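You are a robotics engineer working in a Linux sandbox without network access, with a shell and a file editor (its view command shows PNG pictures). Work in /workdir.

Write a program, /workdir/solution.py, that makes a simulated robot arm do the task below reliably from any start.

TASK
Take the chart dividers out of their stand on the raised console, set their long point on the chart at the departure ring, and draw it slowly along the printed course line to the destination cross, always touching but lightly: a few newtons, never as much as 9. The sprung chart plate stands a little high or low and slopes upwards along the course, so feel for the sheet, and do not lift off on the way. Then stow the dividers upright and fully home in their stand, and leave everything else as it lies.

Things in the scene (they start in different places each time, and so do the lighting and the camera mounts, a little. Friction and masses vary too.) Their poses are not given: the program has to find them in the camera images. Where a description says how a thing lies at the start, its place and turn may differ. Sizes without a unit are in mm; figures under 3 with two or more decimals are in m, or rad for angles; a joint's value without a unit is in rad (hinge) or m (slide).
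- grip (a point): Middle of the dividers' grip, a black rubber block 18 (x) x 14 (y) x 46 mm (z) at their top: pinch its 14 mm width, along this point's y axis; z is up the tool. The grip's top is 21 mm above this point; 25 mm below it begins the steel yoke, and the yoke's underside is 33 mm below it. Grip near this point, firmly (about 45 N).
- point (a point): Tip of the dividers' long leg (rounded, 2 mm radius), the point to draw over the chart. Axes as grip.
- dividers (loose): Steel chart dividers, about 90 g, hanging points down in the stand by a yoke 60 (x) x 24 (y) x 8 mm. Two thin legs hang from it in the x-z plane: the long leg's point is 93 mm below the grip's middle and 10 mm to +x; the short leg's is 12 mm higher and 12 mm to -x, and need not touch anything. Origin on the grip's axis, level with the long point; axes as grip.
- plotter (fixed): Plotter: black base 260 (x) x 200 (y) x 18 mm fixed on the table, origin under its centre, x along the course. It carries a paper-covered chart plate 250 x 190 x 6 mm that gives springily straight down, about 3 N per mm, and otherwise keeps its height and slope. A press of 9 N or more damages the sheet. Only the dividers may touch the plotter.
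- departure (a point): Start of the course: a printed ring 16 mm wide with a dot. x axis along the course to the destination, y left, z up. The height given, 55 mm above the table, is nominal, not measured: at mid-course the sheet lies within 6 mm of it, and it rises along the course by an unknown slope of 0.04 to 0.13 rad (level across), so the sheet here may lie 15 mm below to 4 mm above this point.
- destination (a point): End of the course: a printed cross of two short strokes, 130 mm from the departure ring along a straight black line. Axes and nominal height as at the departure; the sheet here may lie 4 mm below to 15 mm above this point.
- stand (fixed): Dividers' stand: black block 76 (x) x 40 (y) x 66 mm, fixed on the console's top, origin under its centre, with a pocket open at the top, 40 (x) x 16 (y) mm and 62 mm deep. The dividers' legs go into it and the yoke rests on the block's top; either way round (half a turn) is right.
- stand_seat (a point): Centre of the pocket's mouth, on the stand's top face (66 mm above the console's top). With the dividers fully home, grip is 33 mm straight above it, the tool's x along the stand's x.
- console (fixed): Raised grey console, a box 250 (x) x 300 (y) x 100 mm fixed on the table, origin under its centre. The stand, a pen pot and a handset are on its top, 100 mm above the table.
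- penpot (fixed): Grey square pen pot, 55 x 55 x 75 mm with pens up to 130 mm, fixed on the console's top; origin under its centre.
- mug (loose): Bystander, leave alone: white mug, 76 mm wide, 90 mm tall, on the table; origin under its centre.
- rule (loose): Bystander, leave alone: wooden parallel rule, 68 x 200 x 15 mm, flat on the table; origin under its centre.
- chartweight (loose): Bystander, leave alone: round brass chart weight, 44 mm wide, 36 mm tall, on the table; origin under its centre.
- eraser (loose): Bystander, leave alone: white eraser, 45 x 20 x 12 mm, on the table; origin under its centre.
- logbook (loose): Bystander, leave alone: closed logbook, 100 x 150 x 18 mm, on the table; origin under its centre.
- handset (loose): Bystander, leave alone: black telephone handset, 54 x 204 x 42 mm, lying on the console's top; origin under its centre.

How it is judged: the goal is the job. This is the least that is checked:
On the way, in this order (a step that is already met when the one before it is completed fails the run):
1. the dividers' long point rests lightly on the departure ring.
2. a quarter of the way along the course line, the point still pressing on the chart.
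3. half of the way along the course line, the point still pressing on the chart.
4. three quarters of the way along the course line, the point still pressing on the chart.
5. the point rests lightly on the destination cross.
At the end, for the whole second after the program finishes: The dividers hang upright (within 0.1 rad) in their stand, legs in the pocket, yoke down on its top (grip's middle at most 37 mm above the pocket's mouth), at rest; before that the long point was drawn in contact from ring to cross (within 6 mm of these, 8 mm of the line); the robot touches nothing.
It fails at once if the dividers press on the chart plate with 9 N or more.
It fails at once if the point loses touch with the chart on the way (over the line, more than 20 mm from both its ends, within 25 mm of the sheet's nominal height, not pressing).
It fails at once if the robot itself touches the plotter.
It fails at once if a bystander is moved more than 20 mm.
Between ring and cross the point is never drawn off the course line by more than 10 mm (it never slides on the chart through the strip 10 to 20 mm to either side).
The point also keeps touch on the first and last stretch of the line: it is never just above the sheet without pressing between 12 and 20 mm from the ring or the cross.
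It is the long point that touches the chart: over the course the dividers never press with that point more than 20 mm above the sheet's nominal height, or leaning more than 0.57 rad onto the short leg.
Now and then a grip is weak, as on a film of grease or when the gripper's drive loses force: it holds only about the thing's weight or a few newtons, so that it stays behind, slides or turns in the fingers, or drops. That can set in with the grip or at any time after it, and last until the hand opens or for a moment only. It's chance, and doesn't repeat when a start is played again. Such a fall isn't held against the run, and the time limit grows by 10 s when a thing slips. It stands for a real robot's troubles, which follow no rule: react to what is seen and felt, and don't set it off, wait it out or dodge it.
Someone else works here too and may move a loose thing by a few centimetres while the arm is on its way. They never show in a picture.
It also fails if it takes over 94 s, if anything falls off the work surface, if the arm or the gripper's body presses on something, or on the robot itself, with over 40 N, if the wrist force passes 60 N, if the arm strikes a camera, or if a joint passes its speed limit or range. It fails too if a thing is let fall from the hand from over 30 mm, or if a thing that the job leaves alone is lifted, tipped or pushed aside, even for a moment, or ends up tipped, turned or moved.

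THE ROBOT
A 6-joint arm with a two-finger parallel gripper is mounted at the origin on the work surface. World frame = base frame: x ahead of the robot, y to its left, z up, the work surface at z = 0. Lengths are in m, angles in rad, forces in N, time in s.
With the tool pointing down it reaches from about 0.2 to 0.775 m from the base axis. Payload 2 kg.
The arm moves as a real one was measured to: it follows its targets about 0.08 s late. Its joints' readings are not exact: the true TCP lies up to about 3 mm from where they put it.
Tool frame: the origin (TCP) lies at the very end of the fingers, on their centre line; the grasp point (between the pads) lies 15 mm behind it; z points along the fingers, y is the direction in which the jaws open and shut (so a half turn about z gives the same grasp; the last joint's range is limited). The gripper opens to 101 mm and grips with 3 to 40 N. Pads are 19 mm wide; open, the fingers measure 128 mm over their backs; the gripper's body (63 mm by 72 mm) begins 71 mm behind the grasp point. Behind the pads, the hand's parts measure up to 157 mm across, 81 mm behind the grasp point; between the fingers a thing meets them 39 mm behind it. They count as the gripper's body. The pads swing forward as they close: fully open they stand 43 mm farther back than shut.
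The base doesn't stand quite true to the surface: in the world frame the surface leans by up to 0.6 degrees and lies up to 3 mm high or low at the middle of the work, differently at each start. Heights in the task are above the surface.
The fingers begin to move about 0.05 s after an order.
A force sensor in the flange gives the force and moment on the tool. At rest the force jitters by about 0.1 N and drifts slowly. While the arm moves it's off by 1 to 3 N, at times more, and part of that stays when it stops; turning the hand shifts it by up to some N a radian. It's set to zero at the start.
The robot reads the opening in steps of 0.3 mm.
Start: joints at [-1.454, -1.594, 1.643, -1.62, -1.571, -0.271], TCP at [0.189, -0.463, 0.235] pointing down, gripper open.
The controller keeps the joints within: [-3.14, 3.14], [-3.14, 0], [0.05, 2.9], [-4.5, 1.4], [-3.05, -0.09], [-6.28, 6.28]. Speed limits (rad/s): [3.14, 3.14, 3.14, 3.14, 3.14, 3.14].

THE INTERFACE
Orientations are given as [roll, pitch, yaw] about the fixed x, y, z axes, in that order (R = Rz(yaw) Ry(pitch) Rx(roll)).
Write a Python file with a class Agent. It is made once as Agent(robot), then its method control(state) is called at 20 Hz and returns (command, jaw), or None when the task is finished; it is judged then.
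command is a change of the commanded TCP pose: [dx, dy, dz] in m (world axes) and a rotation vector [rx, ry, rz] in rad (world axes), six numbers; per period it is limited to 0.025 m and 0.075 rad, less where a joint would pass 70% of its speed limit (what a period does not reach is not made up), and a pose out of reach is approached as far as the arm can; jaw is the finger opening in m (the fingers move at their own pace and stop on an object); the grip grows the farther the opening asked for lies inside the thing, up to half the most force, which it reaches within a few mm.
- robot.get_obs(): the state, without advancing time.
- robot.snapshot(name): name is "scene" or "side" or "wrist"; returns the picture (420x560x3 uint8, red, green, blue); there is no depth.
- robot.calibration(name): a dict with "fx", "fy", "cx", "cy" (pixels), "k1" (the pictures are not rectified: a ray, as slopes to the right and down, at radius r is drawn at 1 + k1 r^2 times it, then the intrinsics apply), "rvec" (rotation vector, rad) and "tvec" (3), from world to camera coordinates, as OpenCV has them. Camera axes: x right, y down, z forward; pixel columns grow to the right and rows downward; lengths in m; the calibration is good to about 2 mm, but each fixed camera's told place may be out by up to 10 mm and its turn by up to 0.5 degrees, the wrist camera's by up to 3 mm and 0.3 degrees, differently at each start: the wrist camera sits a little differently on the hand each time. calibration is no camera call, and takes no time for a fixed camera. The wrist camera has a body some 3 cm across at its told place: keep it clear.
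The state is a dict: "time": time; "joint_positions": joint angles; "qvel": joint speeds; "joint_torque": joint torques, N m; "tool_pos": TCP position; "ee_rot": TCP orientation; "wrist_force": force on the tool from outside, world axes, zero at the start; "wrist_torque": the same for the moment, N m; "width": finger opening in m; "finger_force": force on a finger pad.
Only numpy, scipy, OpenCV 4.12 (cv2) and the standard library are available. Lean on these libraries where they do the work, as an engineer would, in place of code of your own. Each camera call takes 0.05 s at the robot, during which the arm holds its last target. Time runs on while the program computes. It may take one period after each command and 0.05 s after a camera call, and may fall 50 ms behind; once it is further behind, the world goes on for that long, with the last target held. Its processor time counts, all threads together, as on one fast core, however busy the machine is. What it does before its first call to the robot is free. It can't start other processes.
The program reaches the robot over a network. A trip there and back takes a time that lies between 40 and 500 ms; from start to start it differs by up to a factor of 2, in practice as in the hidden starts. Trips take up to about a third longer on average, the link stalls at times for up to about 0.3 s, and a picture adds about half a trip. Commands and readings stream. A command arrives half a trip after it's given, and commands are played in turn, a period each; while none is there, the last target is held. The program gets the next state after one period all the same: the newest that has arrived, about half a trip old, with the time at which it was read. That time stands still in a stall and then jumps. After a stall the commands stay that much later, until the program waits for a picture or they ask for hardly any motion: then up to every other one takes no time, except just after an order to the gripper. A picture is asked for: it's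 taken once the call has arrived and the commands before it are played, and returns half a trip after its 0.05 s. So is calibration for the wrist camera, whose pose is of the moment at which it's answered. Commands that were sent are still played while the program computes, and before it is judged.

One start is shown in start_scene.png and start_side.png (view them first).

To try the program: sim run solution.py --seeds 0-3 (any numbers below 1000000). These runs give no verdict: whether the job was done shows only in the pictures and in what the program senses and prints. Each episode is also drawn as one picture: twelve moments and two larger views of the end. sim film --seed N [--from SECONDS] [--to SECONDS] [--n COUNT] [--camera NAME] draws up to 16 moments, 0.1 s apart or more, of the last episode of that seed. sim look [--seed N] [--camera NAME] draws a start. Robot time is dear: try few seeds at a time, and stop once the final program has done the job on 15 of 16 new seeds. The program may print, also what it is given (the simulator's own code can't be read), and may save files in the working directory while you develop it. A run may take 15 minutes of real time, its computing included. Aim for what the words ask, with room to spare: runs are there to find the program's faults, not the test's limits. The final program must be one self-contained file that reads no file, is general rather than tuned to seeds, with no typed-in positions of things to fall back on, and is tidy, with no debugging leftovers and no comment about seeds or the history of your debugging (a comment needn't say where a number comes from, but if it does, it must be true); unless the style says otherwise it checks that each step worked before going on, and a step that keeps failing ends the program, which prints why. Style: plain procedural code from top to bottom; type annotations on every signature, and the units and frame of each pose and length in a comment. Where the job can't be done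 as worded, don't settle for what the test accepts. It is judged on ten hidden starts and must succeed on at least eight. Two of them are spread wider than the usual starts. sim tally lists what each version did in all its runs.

View /workdir/start_scene.png

View /workdir/start_side.png

```bash
cd /workdir; ls -la; sim --help; sim run --help; sim look --help; sim film --help; nproc; python3 -V
```

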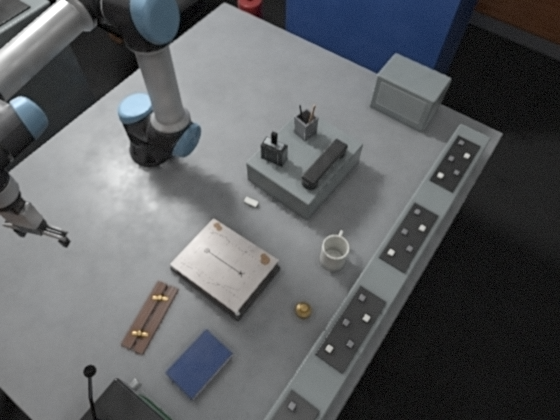

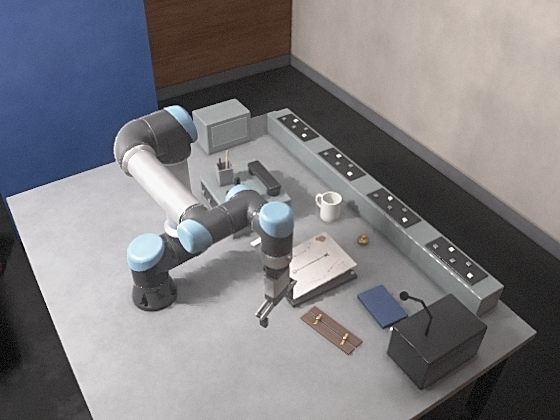

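```text
total 676
drwxr-xr-x  3 agent agent   4096 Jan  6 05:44 .
drwxr-xr-x 23 root  root    4096 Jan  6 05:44 ..
drwxr-xr-x  2 agent agent   4096 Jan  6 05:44 pics
-rw-r--r--  1 agent agent 327816 Jan  1  1970 start_scene.png
-rw-r--r--  1 agent agent 345329 Jan  1  1970 start_side.png
usage: sim [-h] {run,look,film,tally} ...

positional arguments:
  {run,look,film,tally}

options:
  -h, --help            show this help message and exit
usage: sim run [-h] [--seeds SEEDS] [--film] program

positional arguments:
  program

options:
  -h, --help     show this help message and exit
  --seeds SEEDS
  --film
usage: sim look [-h] [--seed SEED] [--camera CAMERA]

options:
  -h, --help       show this help message and exit
  --seed SEED
  --camera CAMERA
usage: sim film [-h] [--seed SEED] [--from START] [--to STOP] [--n N]
                [--camera CAMERA]

options:
  -h, --help       show this help message and exit
  --seed SEED
  --from START
  --to STOP
  --n N
  --camera CAMERA
4
Python 3.13.15
```

```bash
cd /workdir; for s in 0 1 2 3 4 5; do sim look --seed $s --camera scene; done; sim look --seed 0 --camera wrist; ls pics; sim tally
```

```text
picture: /workdir/pics/look_1.png
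picture: /workdir/pics/look_2.png
picture: /workdir/pics/look_3.png
picture: /workdir/pics/look_4.png
picture: /workdir/pics/look_5.png
picture: /workdir/pics/look_6.png
picture: /workdir/pics/look_7.png
look_1.png
look_2.png
look_3.png
look_4.png
look_5.png
look_6.png
look_7.png
no runs yet
```

```bash
cd /workdir; python3 -c "
import cv2,numpy as np
im=[cv2.imread(f'pics/look_{i}.png') for i in range(1,8)]
print([i.shape for i in im])
cv2.imwrite('m.png',np.vstack([np.hstack(im[:3]),np.hstack(im[3:6])]))"
```

View /workdir/m.png

View /workdir/pics/look_7.png

```text
[(420, 560, 3), (420, 560, 3), (420, 560, 3), (420, 560, 3), (420, 560, 3), (420, 560, 3), (420, 560, 3)]
```

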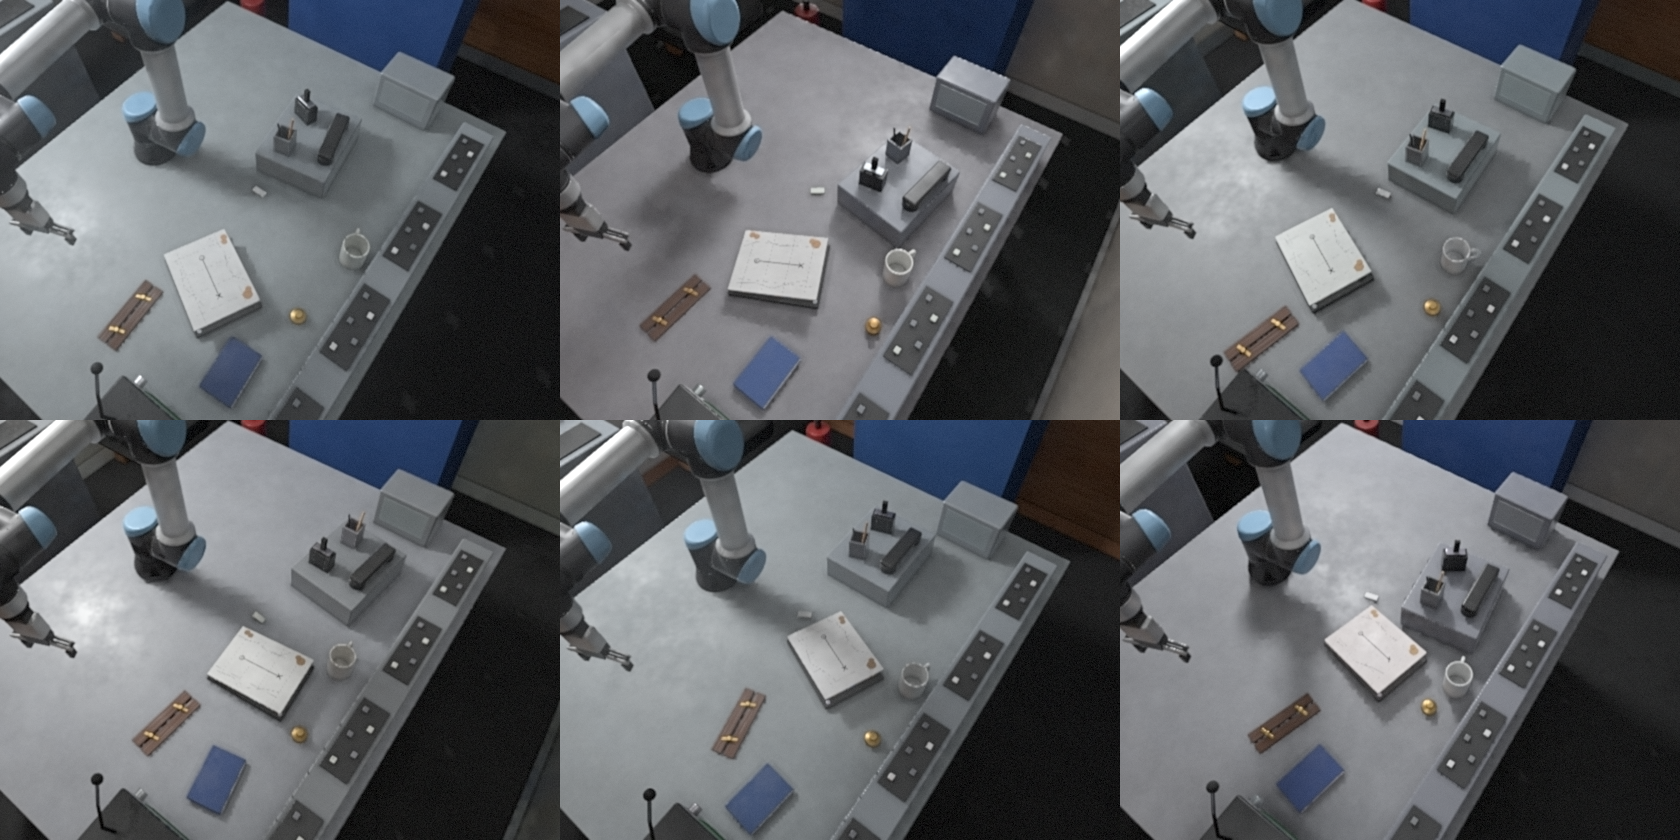

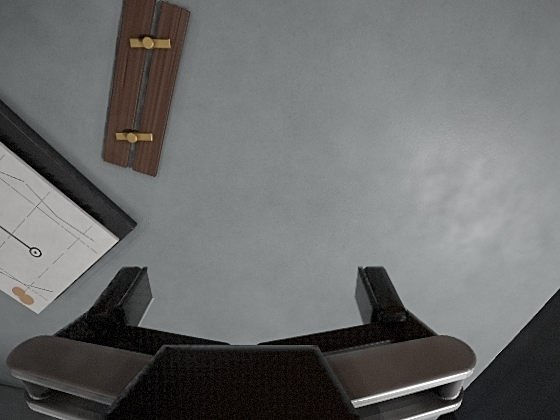

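```bash
cd /workdir; mkdir -p d; cat > probe0.py <<'E'
import numpy as np, pickle, os, time
class Agent:
    def __init__(s, robot):
        s.r=robot
    def control(s, st):
        r=s.r
        d={'st':st}
        for n in ('scene','side','wrist'):
            d[n]=(r.snapshot(n), r.calibration(n)); print(n, r.get_obs()['time'])
        k=len([f for f in os.listdir('d') if f.startswith('p0_')])
        pickle.dump(d,open(f'd/p0_{k}_{os.getpid()}.pkl','wb'))
        print(st); print({n:d[n][1] for n in ('scene','side','wrist')})
        return None
E
sim run probe0.py --seeds 0-1; ls d
```

```text
seed 0: ran (1.82 s)
  peaks (forces smoothed over 0.04 s; joint_speed as a share of its limit): {'wrist_N': 0.02, 'joint_speed': 0.0}
  printed:
    scene 0.1167
    side 0.2667
    wrist 0.4833
    {'time': 0.0, 'joint_positions': array([-1.454304, -1.5939  ,  1.6434  , -1.6203  , -1.5708  , -0.271308]), 'qvel': array([ 0.00069392, -0.00038657, -0.00161722, -0.00047235, -0.00135563,
           -0.00042343]), 'joint_torque': array([-6.00379784e-02, -2.13134825e+01, -2.25154679e+01, -2.45037323e+00,
           -6.64518665e-03,  1.71751421e-02]), 'tool_pos': array([ 0.18907845, -0.46286357,  0.23499387]), 'ee_rot': array([ 3.14158813e+00, -2.55445470e-06, -1.18299600e+00]), 'wrist_force': array([0., 0., 0.]), 'wrist_torque': array([-8.06386705e-05, -1.13461186e-03,  6.86338511e-04]), 'finger_force': 0.0, 'width': 0.10082}
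    {'scene': {'fx': 434.54425922898935, 'fy': 434.54425922898935, 'cx': 276.58668566763447, 'cy': 208.9262701135658, 'k1': -0.026707997339232143, 'rvec': array([ 2.48987073,  0.80005067, -0.21816759]), 'tvec': array([-0.42130689, -0.19807803,  1.52892013])}, 'side': {'fx': 562.0616979092872, 'fy': 562.0616979092872, 'cx': 286.0382077225387, 'cy': 207.12363778042172, 'k1': -0.11683520321778777, 'rvec': array([ 2.19877891, -0.65598086,  0.30259179]), 'tvec': array([-0.459499  ,  0.27950328,  1.85613805])}, 'wrist': {'fx': 321.464893931618, 'fy': 321.464893931618, 'cx': 280.591323346136, 'cy': 211.47541026655833, 'k1': -0.03937335450148374, 'rvec': array([-0.57750769,  2.93436062,  0.64087553]), 'tvec': array([-0.01590134,  0.37219222,  0.61936405])}}
seed 1: ran (1.84 s)
  peaks (forces smoothed over 0.04 s; joint_speed as a share of its limit): {'wrist_N': 0.02, 'joint_speed': 0.0}
  printed:
    scene 0.125
    side 0.2833
    wrist 0.5083
    {'time': 0.0, 'joint_positions': array([-1.454304, -1.5939  ,  1.6434  , -1.6203  , -1.5708  , -0.271296]), 'qvel': array([ 0.0001868 ,  0.00030468, -0.00159752,  0.00030781,  0.00170089,
            0.00128085]), 'joint_torque': array([  0.22160737, -21.58360709, -22.47934862,  -2.43506562,
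             0.0560127 ,   0.04008146]), 'tool_pos': array([ 0.18907845, -0.46286357,  0.23499387]), 'ee_rot': array([ 3.14158813e+00, -2.55450898e-06, -1.18300800e+00]), 'wrist_force': array([0., 0., 0.]), 'wrist_torque': array([0.0131508 , 0.00876669, 0.00495536]), 'finger_force': 0.0, 'width': 0.10082}
    {'scene': {'fx': 434.54425922898935, 'fy': 434.54425922898935, 'cx': 276.58668566763447, 'cy': 208.9262701135658, 'k1': -0.026707997339232143, 'rvec': array([ 2.46936985,  0.771596  , -0.22859746]), 'tvec': array([-0.43295364, -0.18846768,  1.50701755])}, 'side': {'fx': 562.0616979092872, 'fy': 562.0616979092872, 'cx': 286.0382077225387, 'cy': 207.12363778042172, 'k1': -0.11683520321778777, 'rvec': array([ 2.20131669, -0.70349908,  0.28028501]), 'tvec': array([-0.44839309,  0.2993656 ,  1.85955149])}, 'wrist': {'fx': 321.464893931618, 'fy': 321.464893931618, 'cx': 280.591323346136, 'cy': 211.47541026655833, 'k1': -0.03937335450148374, 'rvec': array([-0.57750779,  2.93436076,  0.64087541]), 'tvec': array([-0.01589953,  0.37219273,  0.61936314])}}
2 run
p0_0_1243.pkl
p0_1_1244.pkl
```

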